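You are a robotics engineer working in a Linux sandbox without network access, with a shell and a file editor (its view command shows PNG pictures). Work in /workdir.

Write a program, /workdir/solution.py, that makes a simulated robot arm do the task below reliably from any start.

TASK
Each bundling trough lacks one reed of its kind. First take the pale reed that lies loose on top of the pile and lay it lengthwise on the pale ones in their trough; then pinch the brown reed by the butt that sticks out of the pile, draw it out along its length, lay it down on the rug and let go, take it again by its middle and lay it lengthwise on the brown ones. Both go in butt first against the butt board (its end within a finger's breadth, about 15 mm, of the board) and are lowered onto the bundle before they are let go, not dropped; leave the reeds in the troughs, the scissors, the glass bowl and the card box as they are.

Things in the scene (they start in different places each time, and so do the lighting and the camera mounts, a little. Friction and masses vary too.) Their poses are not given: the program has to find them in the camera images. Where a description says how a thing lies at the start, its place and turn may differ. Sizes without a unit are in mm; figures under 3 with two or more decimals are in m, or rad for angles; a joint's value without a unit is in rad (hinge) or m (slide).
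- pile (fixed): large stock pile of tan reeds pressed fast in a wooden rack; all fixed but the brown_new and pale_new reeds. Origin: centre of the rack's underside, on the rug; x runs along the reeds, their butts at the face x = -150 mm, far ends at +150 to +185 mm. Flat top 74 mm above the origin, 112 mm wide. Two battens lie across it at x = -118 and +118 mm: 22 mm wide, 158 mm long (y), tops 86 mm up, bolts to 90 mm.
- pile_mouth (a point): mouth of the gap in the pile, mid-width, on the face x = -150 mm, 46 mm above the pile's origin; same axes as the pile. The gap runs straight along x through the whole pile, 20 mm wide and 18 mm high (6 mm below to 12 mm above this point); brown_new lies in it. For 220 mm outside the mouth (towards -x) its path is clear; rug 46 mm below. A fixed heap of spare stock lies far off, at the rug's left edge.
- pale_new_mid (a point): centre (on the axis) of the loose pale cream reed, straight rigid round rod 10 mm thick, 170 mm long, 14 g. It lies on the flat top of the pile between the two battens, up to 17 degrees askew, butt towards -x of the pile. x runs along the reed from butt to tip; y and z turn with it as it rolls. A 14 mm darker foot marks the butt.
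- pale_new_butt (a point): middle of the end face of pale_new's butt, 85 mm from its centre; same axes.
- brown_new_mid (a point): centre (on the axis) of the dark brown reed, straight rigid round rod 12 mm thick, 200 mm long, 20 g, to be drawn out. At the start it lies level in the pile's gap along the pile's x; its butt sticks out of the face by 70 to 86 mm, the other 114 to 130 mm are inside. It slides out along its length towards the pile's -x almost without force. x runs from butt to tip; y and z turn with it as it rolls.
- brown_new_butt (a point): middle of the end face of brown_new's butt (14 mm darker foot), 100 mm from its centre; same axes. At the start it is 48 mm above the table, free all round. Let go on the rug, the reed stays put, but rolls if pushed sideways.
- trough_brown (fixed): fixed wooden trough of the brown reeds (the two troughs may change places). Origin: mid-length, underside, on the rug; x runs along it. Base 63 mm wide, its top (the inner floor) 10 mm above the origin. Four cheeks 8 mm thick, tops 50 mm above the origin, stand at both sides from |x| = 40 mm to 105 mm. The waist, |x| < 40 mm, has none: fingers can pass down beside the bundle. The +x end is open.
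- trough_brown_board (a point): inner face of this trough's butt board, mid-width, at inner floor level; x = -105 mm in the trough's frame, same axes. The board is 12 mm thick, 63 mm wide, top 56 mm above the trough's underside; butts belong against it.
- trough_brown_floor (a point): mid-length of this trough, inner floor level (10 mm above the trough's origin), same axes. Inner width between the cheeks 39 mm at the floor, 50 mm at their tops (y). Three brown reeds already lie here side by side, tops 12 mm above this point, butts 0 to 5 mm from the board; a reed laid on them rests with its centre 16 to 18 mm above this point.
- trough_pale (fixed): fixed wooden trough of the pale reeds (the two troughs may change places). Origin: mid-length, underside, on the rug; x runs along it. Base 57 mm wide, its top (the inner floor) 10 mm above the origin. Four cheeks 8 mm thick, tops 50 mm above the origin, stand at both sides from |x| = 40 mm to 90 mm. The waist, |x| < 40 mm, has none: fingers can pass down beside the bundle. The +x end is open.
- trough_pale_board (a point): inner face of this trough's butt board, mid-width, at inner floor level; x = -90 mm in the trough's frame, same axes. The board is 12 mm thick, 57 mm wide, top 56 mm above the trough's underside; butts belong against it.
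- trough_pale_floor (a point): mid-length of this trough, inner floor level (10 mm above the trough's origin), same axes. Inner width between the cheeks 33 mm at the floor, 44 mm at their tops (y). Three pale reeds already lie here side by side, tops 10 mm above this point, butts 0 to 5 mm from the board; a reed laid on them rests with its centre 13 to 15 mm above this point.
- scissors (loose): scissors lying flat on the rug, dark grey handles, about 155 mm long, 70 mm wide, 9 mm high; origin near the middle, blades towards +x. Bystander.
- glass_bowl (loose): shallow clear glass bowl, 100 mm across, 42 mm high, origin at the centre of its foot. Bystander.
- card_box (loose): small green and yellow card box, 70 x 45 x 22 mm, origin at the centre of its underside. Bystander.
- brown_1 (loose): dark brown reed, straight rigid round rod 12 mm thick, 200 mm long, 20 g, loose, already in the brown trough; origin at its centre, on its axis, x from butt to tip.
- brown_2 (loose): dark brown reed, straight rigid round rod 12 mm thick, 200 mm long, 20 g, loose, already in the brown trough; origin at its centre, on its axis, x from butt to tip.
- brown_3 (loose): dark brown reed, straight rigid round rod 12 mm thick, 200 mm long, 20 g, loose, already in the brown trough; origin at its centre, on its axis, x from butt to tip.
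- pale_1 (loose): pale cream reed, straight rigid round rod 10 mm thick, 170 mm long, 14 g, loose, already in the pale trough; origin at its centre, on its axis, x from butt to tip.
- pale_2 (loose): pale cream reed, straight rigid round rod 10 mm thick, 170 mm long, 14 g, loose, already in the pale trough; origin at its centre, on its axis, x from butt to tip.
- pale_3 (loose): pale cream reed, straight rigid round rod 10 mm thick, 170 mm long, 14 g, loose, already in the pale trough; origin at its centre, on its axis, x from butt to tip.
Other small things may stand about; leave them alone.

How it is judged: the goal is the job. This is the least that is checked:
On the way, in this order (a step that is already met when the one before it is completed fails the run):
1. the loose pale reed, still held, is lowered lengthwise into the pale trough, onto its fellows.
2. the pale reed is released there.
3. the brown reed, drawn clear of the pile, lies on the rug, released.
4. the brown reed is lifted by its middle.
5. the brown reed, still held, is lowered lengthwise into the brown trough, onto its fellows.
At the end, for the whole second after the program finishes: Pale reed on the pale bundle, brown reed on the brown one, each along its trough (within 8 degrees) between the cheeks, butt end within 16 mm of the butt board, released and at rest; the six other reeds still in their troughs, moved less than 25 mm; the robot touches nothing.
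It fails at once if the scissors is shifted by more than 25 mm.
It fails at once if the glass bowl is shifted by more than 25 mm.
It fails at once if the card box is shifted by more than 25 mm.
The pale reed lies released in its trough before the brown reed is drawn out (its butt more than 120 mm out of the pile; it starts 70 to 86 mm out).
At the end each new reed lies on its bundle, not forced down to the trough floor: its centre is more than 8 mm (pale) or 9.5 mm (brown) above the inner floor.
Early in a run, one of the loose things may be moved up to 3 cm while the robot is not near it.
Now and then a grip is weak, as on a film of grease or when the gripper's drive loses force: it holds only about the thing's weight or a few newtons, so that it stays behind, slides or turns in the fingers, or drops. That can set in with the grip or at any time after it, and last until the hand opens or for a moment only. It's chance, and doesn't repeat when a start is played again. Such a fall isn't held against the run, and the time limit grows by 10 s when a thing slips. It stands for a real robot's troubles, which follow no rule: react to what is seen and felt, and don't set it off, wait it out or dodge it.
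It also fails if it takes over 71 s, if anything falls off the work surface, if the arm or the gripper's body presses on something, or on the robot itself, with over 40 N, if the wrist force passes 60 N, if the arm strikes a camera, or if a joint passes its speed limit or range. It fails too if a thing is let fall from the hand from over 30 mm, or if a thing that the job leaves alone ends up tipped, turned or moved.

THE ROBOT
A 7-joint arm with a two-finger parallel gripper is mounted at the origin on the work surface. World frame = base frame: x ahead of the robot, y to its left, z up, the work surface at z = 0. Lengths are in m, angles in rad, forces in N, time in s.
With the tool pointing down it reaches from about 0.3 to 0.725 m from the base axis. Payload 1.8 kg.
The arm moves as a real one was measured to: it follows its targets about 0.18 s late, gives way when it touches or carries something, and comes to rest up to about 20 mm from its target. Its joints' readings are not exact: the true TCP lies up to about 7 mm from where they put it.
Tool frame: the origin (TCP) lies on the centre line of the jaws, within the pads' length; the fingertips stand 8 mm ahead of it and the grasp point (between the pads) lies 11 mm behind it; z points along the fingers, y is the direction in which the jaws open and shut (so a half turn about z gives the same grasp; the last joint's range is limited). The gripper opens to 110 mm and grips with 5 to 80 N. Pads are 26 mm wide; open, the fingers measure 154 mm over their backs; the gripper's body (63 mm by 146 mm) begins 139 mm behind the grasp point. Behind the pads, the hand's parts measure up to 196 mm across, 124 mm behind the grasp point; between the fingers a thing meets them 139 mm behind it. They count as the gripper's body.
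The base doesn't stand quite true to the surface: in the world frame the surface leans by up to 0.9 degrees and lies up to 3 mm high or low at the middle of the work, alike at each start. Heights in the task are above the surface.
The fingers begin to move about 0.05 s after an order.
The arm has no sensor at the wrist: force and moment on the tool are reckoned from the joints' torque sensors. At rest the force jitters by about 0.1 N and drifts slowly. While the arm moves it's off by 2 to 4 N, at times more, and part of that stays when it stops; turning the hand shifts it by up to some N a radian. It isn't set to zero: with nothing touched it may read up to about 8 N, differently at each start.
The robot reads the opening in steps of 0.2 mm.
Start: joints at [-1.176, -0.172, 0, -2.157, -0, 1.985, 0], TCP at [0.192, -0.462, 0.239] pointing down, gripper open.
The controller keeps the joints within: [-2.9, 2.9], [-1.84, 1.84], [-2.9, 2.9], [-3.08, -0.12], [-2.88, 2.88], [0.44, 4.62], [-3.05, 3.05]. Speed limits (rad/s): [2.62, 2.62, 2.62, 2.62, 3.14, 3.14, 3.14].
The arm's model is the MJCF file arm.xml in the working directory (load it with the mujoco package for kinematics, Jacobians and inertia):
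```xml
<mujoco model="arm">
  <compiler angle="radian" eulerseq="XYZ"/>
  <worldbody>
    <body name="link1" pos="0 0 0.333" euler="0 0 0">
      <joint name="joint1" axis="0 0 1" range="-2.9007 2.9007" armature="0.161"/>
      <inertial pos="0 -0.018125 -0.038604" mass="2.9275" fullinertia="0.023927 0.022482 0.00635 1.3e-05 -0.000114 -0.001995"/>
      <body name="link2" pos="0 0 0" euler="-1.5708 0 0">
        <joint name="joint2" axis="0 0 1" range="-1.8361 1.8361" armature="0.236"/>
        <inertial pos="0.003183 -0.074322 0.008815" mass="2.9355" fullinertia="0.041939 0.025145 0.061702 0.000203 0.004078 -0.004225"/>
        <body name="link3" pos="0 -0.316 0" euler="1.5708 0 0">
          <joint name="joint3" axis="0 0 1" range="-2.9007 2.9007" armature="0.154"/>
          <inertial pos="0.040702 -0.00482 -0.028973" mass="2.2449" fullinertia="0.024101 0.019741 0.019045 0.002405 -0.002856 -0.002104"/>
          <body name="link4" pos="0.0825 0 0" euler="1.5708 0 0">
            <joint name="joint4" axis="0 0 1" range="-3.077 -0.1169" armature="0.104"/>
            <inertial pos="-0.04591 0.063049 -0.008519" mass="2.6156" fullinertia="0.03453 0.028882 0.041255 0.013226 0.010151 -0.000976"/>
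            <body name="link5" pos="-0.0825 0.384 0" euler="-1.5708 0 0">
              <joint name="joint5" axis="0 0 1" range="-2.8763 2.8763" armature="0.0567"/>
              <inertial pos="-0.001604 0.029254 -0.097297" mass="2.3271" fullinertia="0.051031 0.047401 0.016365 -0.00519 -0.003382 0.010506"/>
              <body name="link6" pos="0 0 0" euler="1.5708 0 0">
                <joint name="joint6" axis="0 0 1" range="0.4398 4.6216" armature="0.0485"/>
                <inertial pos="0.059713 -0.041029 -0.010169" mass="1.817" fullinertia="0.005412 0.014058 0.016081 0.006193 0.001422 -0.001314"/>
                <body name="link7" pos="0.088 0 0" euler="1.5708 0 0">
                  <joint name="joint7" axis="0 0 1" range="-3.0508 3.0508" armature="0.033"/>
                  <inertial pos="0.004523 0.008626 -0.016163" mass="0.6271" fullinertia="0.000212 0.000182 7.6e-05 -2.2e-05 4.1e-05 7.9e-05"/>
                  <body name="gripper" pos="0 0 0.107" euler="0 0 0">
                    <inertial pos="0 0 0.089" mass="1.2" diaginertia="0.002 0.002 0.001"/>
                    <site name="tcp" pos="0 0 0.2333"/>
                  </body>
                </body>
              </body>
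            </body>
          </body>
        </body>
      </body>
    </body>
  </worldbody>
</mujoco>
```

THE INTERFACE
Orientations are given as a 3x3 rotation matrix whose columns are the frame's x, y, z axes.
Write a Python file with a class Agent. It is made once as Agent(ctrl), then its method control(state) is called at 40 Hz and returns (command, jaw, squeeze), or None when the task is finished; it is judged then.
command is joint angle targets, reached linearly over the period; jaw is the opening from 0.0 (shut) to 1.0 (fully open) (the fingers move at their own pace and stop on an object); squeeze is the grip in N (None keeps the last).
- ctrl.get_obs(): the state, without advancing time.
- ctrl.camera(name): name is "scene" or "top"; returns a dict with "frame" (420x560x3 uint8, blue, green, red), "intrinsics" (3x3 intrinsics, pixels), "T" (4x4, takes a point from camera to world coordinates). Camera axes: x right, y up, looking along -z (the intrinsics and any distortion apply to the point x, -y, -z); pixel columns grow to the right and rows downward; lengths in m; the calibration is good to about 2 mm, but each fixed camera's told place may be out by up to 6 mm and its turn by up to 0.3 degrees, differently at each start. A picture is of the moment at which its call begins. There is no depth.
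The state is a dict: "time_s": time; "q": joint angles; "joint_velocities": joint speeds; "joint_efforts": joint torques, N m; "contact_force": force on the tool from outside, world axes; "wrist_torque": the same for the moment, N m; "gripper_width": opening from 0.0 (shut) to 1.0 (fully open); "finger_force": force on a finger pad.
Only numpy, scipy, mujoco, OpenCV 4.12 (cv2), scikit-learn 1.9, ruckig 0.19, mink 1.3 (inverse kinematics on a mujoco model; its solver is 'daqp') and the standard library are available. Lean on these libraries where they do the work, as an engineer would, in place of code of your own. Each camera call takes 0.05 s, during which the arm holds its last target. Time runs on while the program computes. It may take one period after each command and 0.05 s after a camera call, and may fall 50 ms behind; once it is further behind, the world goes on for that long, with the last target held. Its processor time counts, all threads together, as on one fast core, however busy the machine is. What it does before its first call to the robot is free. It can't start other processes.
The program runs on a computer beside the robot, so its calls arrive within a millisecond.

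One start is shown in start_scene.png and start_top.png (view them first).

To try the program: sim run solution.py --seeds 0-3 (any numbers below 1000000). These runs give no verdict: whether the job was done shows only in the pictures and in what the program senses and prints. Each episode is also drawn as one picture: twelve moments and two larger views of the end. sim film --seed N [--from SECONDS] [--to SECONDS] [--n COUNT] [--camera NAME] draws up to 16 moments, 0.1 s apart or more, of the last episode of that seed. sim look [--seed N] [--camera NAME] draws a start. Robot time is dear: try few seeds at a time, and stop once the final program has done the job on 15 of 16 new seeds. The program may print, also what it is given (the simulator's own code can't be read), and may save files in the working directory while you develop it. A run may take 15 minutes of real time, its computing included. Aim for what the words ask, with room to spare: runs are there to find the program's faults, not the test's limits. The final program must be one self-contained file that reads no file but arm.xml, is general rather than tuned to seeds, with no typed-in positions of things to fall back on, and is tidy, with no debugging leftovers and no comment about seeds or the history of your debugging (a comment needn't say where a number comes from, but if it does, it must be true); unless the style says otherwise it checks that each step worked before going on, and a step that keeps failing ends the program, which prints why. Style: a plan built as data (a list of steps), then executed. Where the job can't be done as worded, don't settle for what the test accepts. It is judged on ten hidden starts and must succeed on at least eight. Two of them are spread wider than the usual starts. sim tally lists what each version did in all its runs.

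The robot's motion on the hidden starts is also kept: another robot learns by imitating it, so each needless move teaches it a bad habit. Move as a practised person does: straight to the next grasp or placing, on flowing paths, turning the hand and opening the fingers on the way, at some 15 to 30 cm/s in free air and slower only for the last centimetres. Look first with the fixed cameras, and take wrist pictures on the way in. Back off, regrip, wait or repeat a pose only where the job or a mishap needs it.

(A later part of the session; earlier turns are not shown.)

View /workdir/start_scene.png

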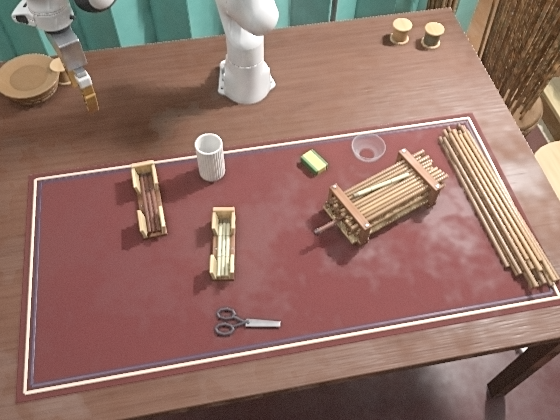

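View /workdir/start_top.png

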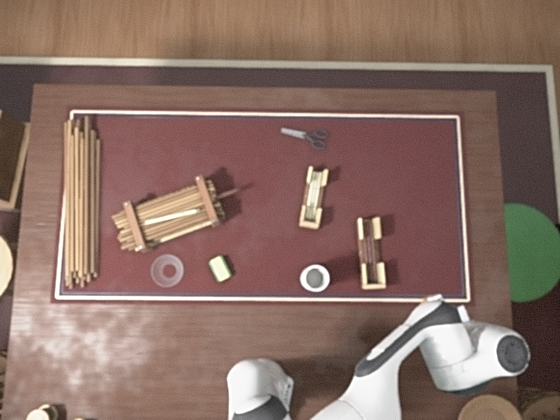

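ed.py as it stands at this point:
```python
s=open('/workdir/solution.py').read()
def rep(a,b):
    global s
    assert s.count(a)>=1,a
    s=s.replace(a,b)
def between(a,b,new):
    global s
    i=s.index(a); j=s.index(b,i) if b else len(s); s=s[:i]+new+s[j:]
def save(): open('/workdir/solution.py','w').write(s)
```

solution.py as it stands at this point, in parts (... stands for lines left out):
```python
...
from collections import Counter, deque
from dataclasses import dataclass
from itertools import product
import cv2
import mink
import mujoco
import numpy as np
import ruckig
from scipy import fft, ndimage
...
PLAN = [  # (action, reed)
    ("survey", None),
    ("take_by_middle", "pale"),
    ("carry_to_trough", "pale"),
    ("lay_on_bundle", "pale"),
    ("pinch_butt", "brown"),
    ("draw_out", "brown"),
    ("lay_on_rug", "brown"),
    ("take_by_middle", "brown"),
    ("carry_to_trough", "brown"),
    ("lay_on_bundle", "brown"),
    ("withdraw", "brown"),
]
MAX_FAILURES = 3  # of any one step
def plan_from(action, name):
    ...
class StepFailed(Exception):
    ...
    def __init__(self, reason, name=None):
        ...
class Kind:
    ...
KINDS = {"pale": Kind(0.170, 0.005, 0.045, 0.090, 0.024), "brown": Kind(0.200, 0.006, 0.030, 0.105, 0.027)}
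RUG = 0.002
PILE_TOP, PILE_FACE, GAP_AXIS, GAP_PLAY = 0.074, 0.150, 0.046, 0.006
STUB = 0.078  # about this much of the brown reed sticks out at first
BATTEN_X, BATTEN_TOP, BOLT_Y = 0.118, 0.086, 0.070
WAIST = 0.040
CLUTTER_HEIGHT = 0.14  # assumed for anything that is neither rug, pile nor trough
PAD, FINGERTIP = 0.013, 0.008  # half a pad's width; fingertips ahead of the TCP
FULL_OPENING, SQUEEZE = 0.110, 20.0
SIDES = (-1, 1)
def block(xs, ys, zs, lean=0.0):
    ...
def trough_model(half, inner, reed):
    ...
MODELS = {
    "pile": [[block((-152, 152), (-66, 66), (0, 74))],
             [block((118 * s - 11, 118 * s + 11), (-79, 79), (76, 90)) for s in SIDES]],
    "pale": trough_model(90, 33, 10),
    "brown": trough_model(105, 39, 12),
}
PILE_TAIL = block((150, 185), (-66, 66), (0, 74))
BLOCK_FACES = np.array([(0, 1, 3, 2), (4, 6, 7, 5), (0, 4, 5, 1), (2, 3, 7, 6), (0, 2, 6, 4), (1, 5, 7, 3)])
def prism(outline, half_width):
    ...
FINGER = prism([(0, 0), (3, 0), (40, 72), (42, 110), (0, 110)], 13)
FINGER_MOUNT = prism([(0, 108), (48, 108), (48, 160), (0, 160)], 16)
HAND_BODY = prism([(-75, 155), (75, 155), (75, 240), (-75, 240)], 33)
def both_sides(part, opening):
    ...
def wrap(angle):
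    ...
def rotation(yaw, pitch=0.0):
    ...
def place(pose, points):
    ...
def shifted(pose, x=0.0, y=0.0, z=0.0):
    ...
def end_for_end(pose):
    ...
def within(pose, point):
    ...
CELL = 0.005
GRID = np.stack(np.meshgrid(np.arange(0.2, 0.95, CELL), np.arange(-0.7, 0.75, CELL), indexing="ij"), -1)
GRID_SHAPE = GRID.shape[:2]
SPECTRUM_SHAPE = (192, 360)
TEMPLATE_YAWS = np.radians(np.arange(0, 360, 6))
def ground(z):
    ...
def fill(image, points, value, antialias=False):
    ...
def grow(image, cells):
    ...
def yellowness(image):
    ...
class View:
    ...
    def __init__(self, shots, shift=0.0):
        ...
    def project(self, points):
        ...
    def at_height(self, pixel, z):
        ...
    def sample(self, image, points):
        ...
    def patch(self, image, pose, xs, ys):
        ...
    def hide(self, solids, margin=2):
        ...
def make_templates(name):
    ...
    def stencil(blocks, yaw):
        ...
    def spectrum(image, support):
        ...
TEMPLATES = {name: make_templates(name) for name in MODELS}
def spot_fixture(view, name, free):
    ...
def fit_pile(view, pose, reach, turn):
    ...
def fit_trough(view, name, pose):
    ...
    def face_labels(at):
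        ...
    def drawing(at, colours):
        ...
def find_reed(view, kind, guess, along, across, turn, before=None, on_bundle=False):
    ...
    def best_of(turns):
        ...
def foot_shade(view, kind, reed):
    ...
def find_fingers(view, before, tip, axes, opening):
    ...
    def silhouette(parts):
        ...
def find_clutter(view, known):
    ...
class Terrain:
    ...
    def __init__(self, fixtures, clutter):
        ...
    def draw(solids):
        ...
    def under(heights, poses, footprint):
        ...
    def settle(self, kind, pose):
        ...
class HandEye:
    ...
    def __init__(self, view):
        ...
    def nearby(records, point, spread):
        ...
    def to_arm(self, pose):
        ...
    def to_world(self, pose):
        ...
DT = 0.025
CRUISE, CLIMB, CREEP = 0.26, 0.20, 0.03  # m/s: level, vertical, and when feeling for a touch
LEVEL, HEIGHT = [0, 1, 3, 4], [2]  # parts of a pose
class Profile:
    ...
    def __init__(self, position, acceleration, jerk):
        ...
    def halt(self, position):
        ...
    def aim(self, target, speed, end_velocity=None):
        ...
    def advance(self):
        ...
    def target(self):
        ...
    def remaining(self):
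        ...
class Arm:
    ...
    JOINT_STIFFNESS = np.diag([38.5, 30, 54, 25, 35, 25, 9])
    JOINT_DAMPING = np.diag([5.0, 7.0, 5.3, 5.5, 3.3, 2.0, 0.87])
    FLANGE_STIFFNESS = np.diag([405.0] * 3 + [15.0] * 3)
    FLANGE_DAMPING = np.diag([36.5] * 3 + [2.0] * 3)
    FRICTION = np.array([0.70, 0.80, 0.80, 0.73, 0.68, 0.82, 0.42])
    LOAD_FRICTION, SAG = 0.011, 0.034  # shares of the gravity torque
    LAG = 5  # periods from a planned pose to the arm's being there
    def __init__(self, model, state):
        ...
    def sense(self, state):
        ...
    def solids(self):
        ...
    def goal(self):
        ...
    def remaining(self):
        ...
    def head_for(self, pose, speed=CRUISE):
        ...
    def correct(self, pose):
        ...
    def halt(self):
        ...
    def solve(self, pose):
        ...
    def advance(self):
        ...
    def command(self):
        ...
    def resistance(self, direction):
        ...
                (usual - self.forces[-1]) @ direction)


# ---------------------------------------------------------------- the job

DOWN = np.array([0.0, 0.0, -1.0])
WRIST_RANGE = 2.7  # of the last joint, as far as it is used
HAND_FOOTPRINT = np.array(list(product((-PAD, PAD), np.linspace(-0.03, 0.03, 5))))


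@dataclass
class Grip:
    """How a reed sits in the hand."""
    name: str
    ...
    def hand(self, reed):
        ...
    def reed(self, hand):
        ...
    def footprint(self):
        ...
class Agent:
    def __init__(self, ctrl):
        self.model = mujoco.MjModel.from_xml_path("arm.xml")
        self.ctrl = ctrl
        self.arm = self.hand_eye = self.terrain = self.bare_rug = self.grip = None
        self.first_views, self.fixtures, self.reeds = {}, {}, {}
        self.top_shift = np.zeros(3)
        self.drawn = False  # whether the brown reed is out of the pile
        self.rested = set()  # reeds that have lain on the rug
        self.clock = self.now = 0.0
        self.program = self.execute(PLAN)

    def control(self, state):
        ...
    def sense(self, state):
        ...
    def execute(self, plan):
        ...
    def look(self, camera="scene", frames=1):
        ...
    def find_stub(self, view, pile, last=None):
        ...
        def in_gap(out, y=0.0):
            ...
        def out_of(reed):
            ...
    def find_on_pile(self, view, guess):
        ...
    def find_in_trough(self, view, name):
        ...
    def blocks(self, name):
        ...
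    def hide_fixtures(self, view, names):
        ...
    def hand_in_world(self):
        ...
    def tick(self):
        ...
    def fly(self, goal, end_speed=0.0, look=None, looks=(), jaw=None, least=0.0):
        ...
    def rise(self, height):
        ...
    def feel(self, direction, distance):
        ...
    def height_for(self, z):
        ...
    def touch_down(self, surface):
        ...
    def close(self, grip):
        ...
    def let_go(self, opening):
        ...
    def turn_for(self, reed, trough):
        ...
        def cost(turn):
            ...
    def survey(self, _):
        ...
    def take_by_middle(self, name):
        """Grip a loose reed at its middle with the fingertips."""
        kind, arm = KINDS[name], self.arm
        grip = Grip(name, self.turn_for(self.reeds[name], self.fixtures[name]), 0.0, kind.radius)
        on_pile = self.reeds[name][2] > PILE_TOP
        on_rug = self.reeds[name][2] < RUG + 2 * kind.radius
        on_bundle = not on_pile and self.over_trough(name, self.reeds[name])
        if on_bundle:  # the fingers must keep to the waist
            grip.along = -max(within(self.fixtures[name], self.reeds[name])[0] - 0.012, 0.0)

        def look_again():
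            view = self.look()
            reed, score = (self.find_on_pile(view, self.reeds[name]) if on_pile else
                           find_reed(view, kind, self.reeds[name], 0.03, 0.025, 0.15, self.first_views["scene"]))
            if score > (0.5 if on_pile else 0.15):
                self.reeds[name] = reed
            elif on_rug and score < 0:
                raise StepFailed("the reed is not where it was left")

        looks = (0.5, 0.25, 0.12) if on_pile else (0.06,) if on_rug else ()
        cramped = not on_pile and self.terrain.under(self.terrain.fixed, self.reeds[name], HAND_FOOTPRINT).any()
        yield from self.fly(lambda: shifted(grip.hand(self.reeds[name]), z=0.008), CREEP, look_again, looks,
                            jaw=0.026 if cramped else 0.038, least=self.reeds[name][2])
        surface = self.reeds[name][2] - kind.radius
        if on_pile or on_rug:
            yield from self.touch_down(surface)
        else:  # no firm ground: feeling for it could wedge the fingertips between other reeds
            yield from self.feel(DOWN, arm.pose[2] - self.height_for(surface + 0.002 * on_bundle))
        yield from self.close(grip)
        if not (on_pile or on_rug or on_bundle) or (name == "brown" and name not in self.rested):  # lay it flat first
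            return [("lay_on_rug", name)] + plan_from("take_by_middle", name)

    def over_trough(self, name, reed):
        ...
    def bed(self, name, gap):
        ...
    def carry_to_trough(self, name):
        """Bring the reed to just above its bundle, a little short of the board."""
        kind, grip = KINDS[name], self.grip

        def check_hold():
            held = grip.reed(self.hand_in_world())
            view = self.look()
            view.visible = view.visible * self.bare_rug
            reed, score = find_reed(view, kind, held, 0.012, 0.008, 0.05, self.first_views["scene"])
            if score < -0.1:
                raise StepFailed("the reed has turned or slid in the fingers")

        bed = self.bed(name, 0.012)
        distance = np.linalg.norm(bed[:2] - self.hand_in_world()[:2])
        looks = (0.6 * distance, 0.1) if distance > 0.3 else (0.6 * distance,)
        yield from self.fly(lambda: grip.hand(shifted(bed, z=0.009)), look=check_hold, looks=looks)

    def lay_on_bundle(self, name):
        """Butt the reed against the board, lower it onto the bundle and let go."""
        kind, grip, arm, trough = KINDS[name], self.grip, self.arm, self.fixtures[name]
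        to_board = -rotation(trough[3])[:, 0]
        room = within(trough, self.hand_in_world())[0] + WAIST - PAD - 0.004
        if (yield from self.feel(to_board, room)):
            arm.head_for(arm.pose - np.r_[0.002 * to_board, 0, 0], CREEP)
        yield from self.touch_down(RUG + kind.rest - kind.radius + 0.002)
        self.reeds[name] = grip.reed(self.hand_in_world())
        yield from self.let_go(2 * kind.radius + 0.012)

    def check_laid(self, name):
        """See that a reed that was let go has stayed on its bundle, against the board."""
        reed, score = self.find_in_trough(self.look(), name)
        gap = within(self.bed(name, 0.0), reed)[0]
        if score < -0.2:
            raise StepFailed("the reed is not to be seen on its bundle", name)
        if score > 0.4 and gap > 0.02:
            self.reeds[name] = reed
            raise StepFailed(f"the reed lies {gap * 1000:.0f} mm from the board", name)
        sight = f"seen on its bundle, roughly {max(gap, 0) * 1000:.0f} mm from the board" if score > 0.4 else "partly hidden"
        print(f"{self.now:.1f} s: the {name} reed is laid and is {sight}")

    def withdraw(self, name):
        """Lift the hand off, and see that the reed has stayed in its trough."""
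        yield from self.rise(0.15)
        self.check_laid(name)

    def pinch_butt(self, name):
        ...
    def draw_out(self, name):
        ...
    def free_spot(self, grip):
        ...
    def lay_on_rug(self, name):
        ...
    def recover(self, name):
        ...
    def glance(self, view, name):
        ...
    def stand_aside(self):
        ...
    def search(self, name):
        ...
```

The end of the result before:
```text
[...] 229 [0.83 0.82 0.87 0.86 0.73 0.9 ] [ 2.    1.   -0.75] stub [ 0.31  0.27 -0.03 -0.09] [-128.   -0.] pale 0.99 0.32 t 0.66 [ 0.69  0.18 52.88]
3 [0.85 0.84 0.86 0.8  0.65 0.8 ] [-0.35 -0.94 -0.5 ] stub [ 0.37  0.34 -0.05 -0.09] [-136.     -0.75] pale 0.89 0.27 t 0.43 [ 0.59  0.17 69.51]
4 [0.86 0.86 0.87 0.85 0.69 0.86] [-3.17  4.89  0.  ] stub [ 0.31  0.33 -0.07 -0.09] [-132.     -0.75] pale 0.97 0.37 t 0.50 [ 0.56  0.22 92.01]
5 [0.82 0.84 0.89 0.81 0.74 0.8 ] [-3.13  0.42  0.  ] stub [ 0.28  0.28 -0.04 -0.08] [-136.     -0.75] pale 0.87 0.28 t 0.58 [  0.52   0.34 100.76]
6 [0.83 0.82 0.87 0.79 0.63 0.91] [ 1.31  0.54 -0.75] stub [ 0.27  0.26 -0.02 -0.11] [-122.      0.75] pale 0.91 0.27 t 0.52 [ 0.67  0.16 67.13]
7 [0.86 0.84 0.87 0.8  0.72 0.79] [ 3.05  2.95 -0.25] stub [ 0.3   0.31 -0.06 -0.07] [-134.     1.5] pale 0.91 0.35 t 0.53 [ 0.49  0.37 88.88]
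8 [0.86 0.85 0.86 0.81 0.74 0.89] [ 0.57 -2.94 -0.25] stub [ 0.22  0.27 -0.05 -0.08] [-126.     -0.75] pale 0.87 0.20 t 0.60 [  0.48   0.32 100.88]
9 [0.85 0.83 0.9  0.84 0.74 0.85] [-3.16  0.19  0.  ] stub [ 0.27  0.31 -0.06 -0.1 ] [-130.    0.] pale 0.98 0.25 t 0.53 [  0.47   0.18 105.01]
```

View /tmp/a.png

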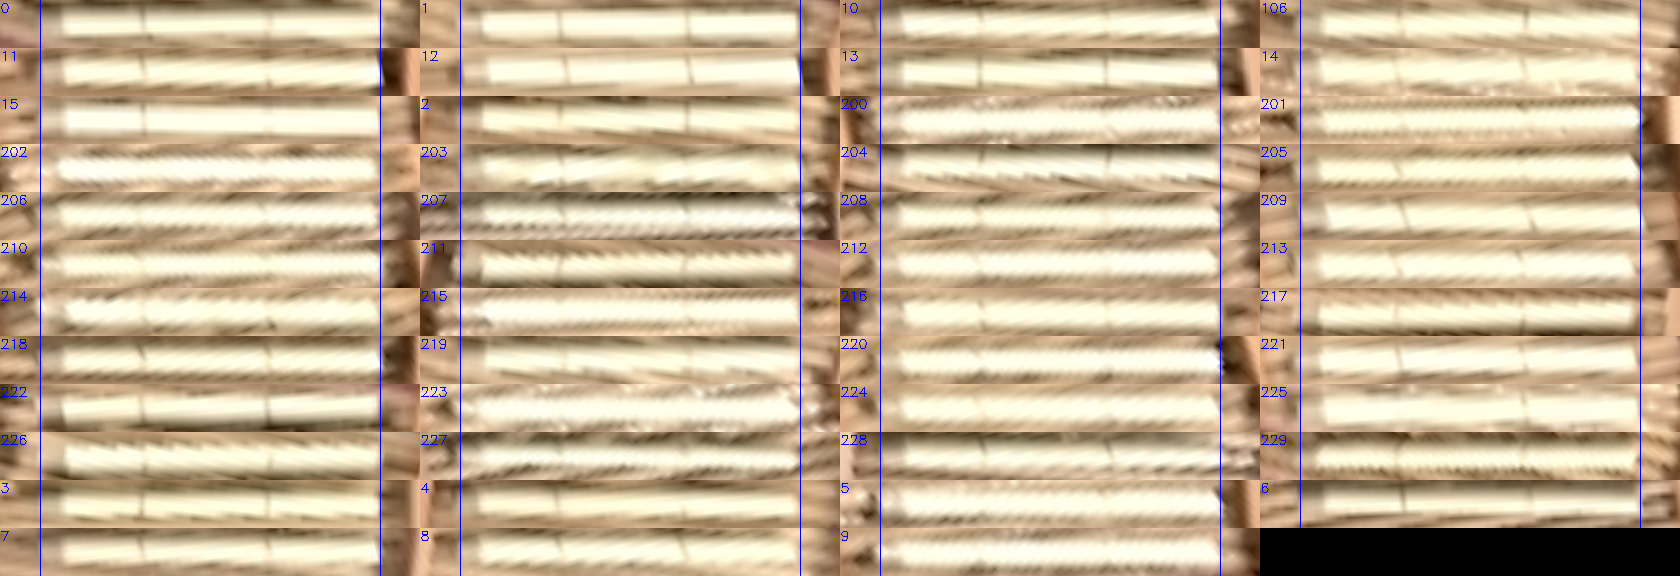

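```bash
cd /workdir; sim run solution.py --seeds 300-307 | tee f1.txt | grep -v -e printed: -e drawn
```

```text
seed 300: ran (23.46 s, 0.43 s of it while the program computed)
  peaks (forces smoothed over 0.04 s; joint_speed as a share of its limit): {'wrist_N': 8.89, 'joint_speed': 0.37}
    10.3 s: the pale reed is laid and is seen on its bundle, roughly 2 mm from the board
    22.2 s: the brown reed is laid and is seen on its bundle, roughly 2 mm from the board
    22.2 s: both reeds are in their troughs
seed 301: ran (25.16 s, 0.48 s of it while the program computed)
  peaks (forces smoothed over 0.04 s; joint_speed as a share of its limit): {'wrist_N': 7.97, 'joint_speed': 0.47}
    11.5 s: the pale reed is laid and is seen on its bundle, roughly 0 mm from the board
    23.9 s: the brown reed is laid and is seen on its bundle, roughly 2 mm from the board
    23.9 s: both reeds are in their troughs
seed 302: ran (22.73 s, 0.33 s of it while the program computed)
  peaks (forces smoothed over 0.04 s; joint_speed as a share of its limit): {'wrist_N': 8.25, 'joint_speed': 0.44}
    11.3 s: the pale reed is laid and is seen on its bundle, roughly 0 mm from the board
    21.4 s: the brown reed is laid and is seen on its bundle, roughly 2 mm from the board
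    21.4 s: both reeds are in their troughs
seed 303: ran (23.38 s, 0.43 s of it while the program computed)
  peaks (forces smoothed over 0.04 s; joint_speed as a share of its limit): {'wrist_N': 9.36, 'joint_speed': 0.37}
    10.8 s: the pale reed is laid and is seen on its bundle, roughly 2 mm from the board
    22.1 s: the brown reed is laid and is seen on its bundle, roughly 4 mm from the board
    22.1 s: both reeds are in their troughs
seed 304: ran (22.53 s, 0.36 s of it while the program computed)
  peaks (forces smoothed over 0.04 s; joint_speed as a share of its limit): {'wrist_N': 8.03, 'joint_speed': 0.45}
    11.0 s: the pale reed is laid and is seen on its bundle, roughly 2 mm from the board
    21.2 s: the brown reed is laid and is seen on its bundle, roughly 4 mm from the board
    21.2 s: both reeds are in their troughs
seed 305: ran (22.62 s, 0.23 s of it while the program computed)
  peaks (forces smoothed over 0.04 s; joint_speed as a share of its limit): {'wrist_N': 8.25, 'joint_speed': 0.41}
    10.3 s: the pale reed is laid and is seen on its bundle, roughly 0 mm from the board
    21.3 s: the brown reed is laid and is seen on its bundle, roughly 4 mm from the board
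    21.3 s: both reeds are in their troughs
seed 306: ran (21.12 s, 0.3 s of it while the program computed)
  peaks (forces smoothed over 0.04 s; joint_speed as a share of its limit): {'wrist_N': 8.26, 'joint_speed': 0.57}
    10.0 s: the pale reed is laid and is seen on its bundle, roughly 0 mm from the board
    19.8 s: the brown reed is laid and is seen on its bundle, roughly 0 mm from the board
    19.8 s: both reeds are in their troughs
seed 307: ran (46.03 s, 0.31 s of it while the program computed)
  peaks (forces smoothed over 0.04 s; joint_speed as a share of its limit): {'wrist_N': 9.8, 'joint_speed': 0.29}
    11.0 s: the pale reed is laid and is seen on its bundle, roughly 2 mm from the board
    23.3 s: withdraw (brown) failed: the reed lies 20 mm from the board
    26.8 s: lay_on_bundle (brown) failed: the touch came 18 mm off the height expected
    34.0 s: withdraw (brown) failed: the reed lies 22 mm from the board
    37.4 s: lay_on_bundle (brown) failed: the touch came 18 mm off the height expected
    44.7 s: withdraw (brown) failed: the reed lies 22 mm from the board
    giving up: withdraw has failed 3 times
8 run
```

```bash
cd /workdir; grep "307 drawn" f1.txt; sim film --seed 307 --from 21 --to 28 --n 16; cp pics/film_*_307.png /tmp/c.png; cp $(ls -t pics/part*307* | head -1) /tmp/d.png; python -c "
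import cv2
im=cv2.imread('/tmp/c.png'); cv2.imwrite('/tmp/b.png',cv2.resize(im[760:1020,680:1060],None,fx=4,fy=4,interpolation=cv2.INTER_CUBIC))"
```

View /tmp/b.png

View /tmp/d.png

```text
seed 307 drawn, picture: /workdir/pics/film_91_307.png
picture: /workdir/pics/part_1_307.png
```

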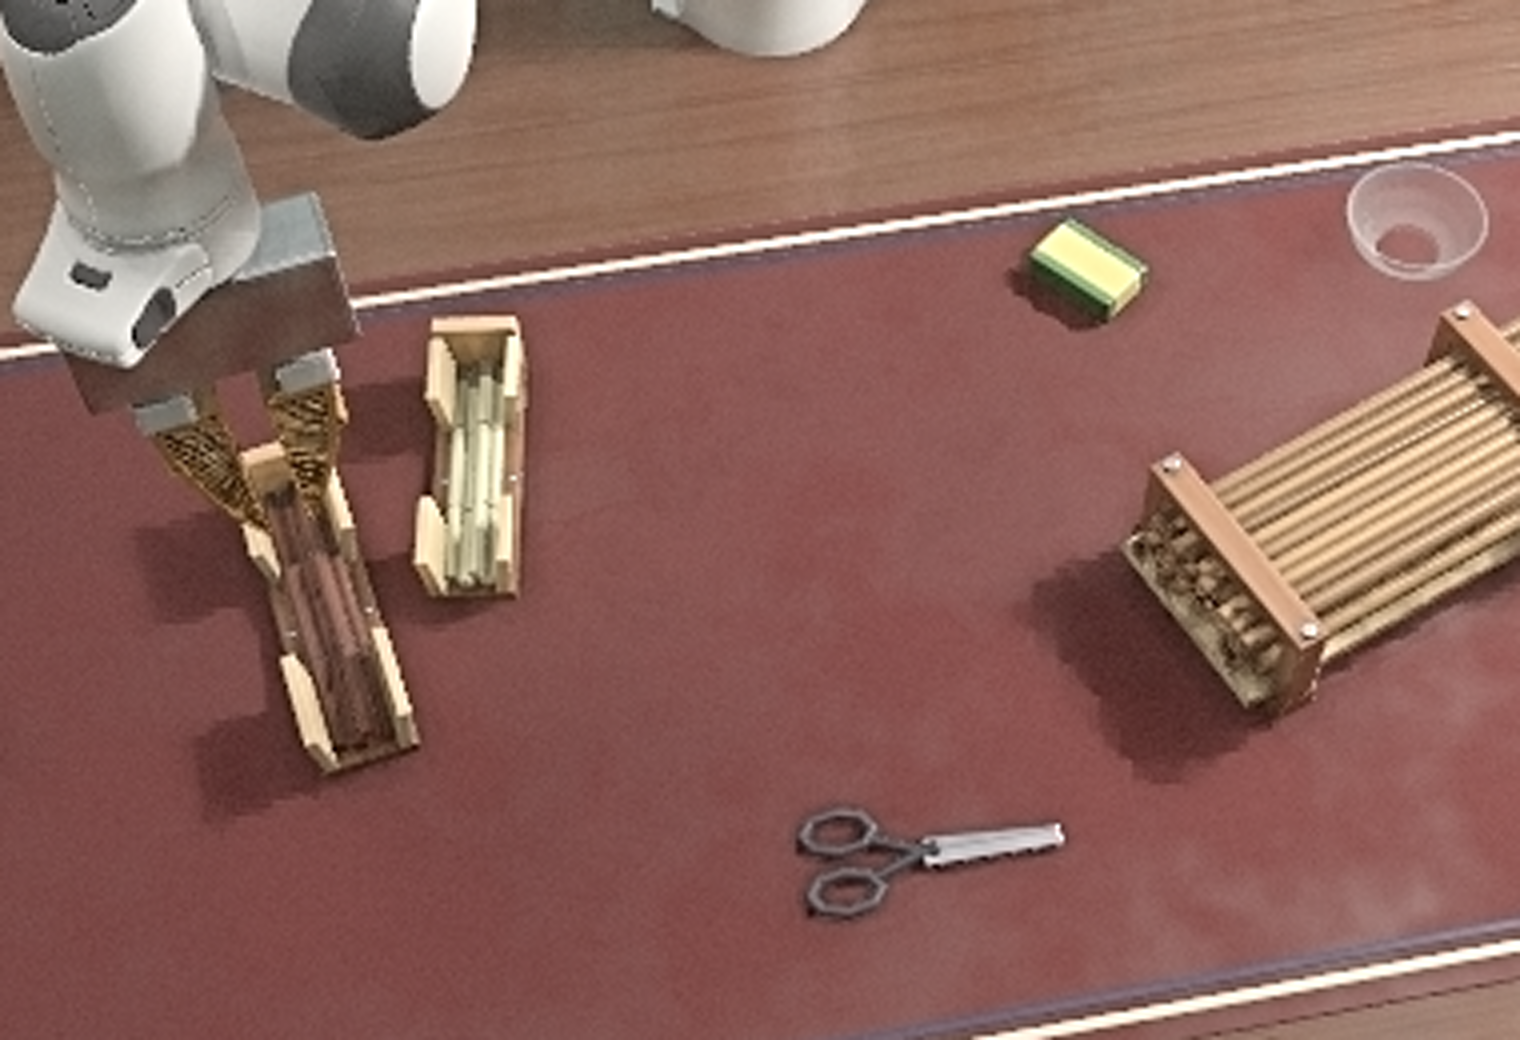

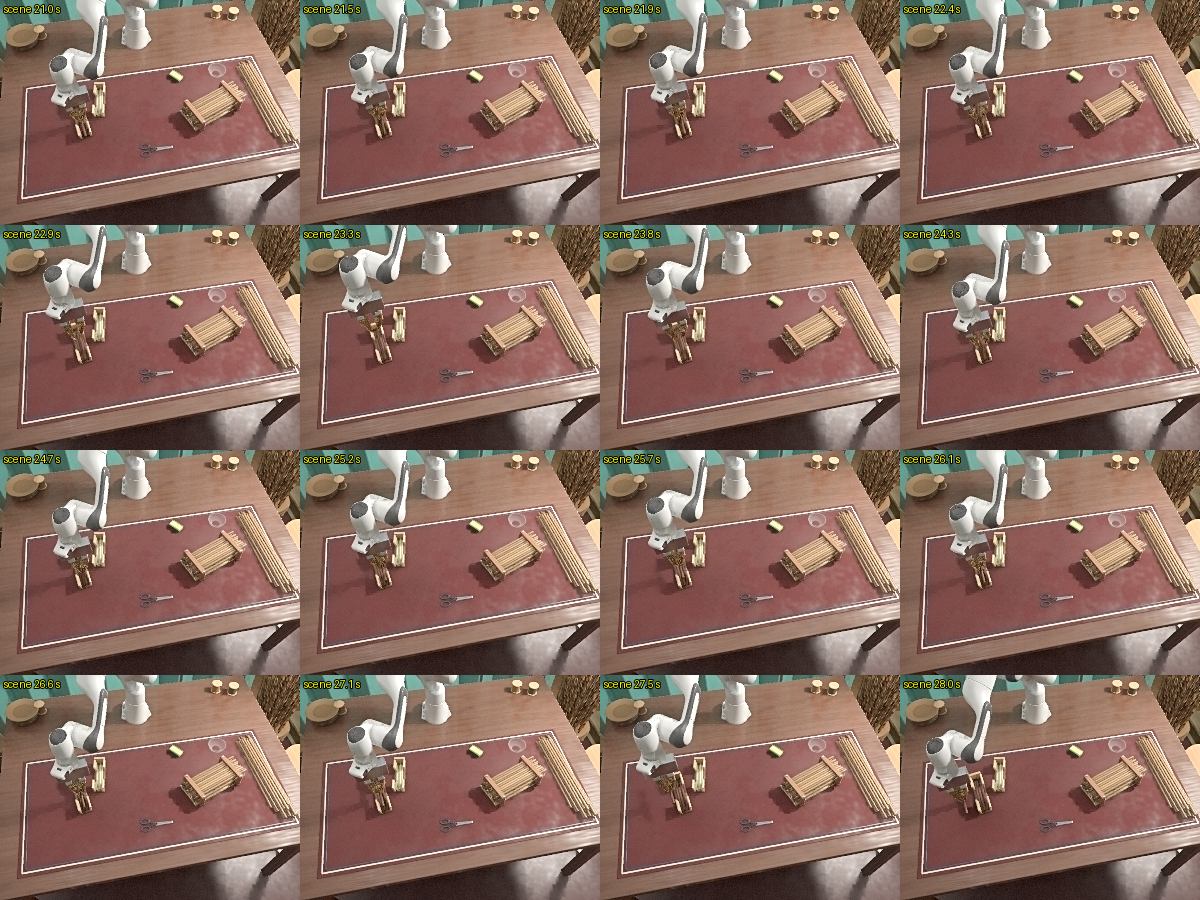

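```bash
cd /workdir; python - <<'E'
from ed import *
rep("yield from self.rise(0.15)","yield from self.rise(0.20)")
rep('"""Lift the hand off, and see that the reed has stayed in its trough."""','"""Lift the hand until it no longer hides the butt, and see that the reed has stayed in its trough."""')
rep("""        if (yield from self.feel(to_board, room)):
""","""        self.butted = yield from self.feel(to_board, room)
        if self.butted:
""")
rep("        self.rested = set()","        self.butted = False  # whether the reed last laid was felt to meet its board\n        self.rested = set()")
rep("        if score > 0.4 and gap > 0.02:\n","        if score > 0.4 and gap > (0.03 if self.butted else 0.014):  # the touch is surer than the picture\n")
rep("""        if on_bundle:  # the fingers must keep to the waist
            grip.along = -max(within(self.fixtures[name], self.reeds[name])[0] - 0.012, 0.0)
""","""        if on_bundle:  # keep the fingers to the waist, and the butt from coming down nearer the board than it lies
            beyond = within(self.bed(name, APPROACH_GAP), self.reeds[name])[0]
            self.reeds[name] = shifted(self.reeds[name], x=-max(beyond, 0.0))
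""")
rep("bed = self.bed(name, 0.012)","bed = self.bed(name, APPROACH_GAP)")
rep("HAND_FOOTPRINT = np","APPROACH_GAP = 0.012  # a reed enters its trough with its butt this far from the board\nHAND_FOOTPRINT = np")
save()
E
sim run solution.py --seeds 307,400-406 | tee f1.txt | grep -v -e printed: -e drawn
```

```text
seed 307: ran (24.98 s, 0.33 s of it while the program computed)
  peaks (forces smoothed over 0.04 s; joint_speed as a share of its limit): {'wrist_N': 8.92, 'joint_speed': 0.29}
    11.0 s: the pale reed is laid and is seen on its bundle, roughly 0 mm from the board
    23.7 s: the brown reed is laid and is seen on its bundle, roughly 14 mm from the board
    23.7 s: both reeds are in their troughs
seed 400: ran (22.67 s, 0.34 s of it while the program computed)
  peaks (forces smoothed over 0.04 s; joint_speed as a share of its limit): {'wrist_N': 8.32, 'joint_speed': 0.48}
    10.3 s: the pale reed is laid and is seen on its bundle, roughly 2 mm from the board
    21.4 s: the brown reed is laid and is seen on its bundle, roughly 4 mm from the board
    21.4 s: both reeds are in their troughs
seed 401: ran (21.57 s, 0.3 s of it while the program computed)
  peaks (forces smoothed over 0.04 s; joint_speed as a share of its limit): {'wrist_N': 9.22, 'joint_speed': 0.45}
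    10.3 s: the pale reed is laid and is seen on its bundle, roughly 2 mm from the board
    20.3 s: the brown reed is laid and is seen on its bundle, roughly 2 mm from the board
    20.3 s: both reeds are in their troughs
seed 402: ran (26.38 s, 0.43 s of it while the program computed)
  peaks (forces smoothed over 0.04 s; joint_speed as a share of its limit): {'wrist_N': 8.06, 'joint_speed': 0.33}
    5.6 s: carry_to_trough (pale) failed: the reed has left the fingers
    14.0 s: the pale reed is laid and is seen on its bundle, roughly 4 mm from the board
    25.1 s: the brown reed is laid and is seen on its bundle, roughly 6 mm from the board
    25.1 s: both reeds are in their troughs
seed 403: ran (24.04 s, 0.49 s of it while the program computed)
  peaks (forces smoothed over 0.04 s; joint_speed as a share of its limit): {'wrist_N': 8.59, 'joint_speed': 0.43}
    11.4 s: the pale reed is laid and is seen on its bundle, roughly 2 mm from the board
    22.7 s: the brown reed is laid and is seen on its bundle, roughly 12 mm from the board
    22.7 s: both reeds are in their troughs
seed 404: ran (22.77 s, 0.5 s of it while the program computed)
  peaks (forces smoothed over 0.04 s; joint_speed as a share of its limit): {'wrist_N': 9.34, 'joint_speed': 0.4}
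    10.9 s: the pale reed is laid and is seen on its bundle, roughly 4 mm from the board
    21.5 s: the brown reed is laid and is seen on its bundle, roughly 12 mm from the board
    21.5 s: both reeds are in their troughs
seed 405: ran (21.18 s, 0.56 s of it while the program computed)
  peaks (forces smoothed over 0.04 s; joint_speed as a share of its limit): {'wrist_N': 8.35, 'joint_speed': 0.44}
    10.2 s: the pale reed is laid and is seen on its bundle, roughly 8 mm from the board
    19.9 s: the brown reed is laid and is seen on its bundle, roughly 12 mm from the board
    19.9 s: both reeds are in their troughs
seed 406: ran (25.2 s, 0.4 s of it while the program computed)
  peaks (forces smoothed over 0.04 s; joint_speed as a share of its limit): {'wrist_N': 7.8, 'joint_speed': 0.44}
    11.3 s: the pale reed is laid and is seen on its bundle, roughly 2 mm from the board
    23.9 s: the brown reed is laid and is seen on its bundle, roughly 4 mm from the board
    23.9 s: both reeds are in their troughs
8 run
```

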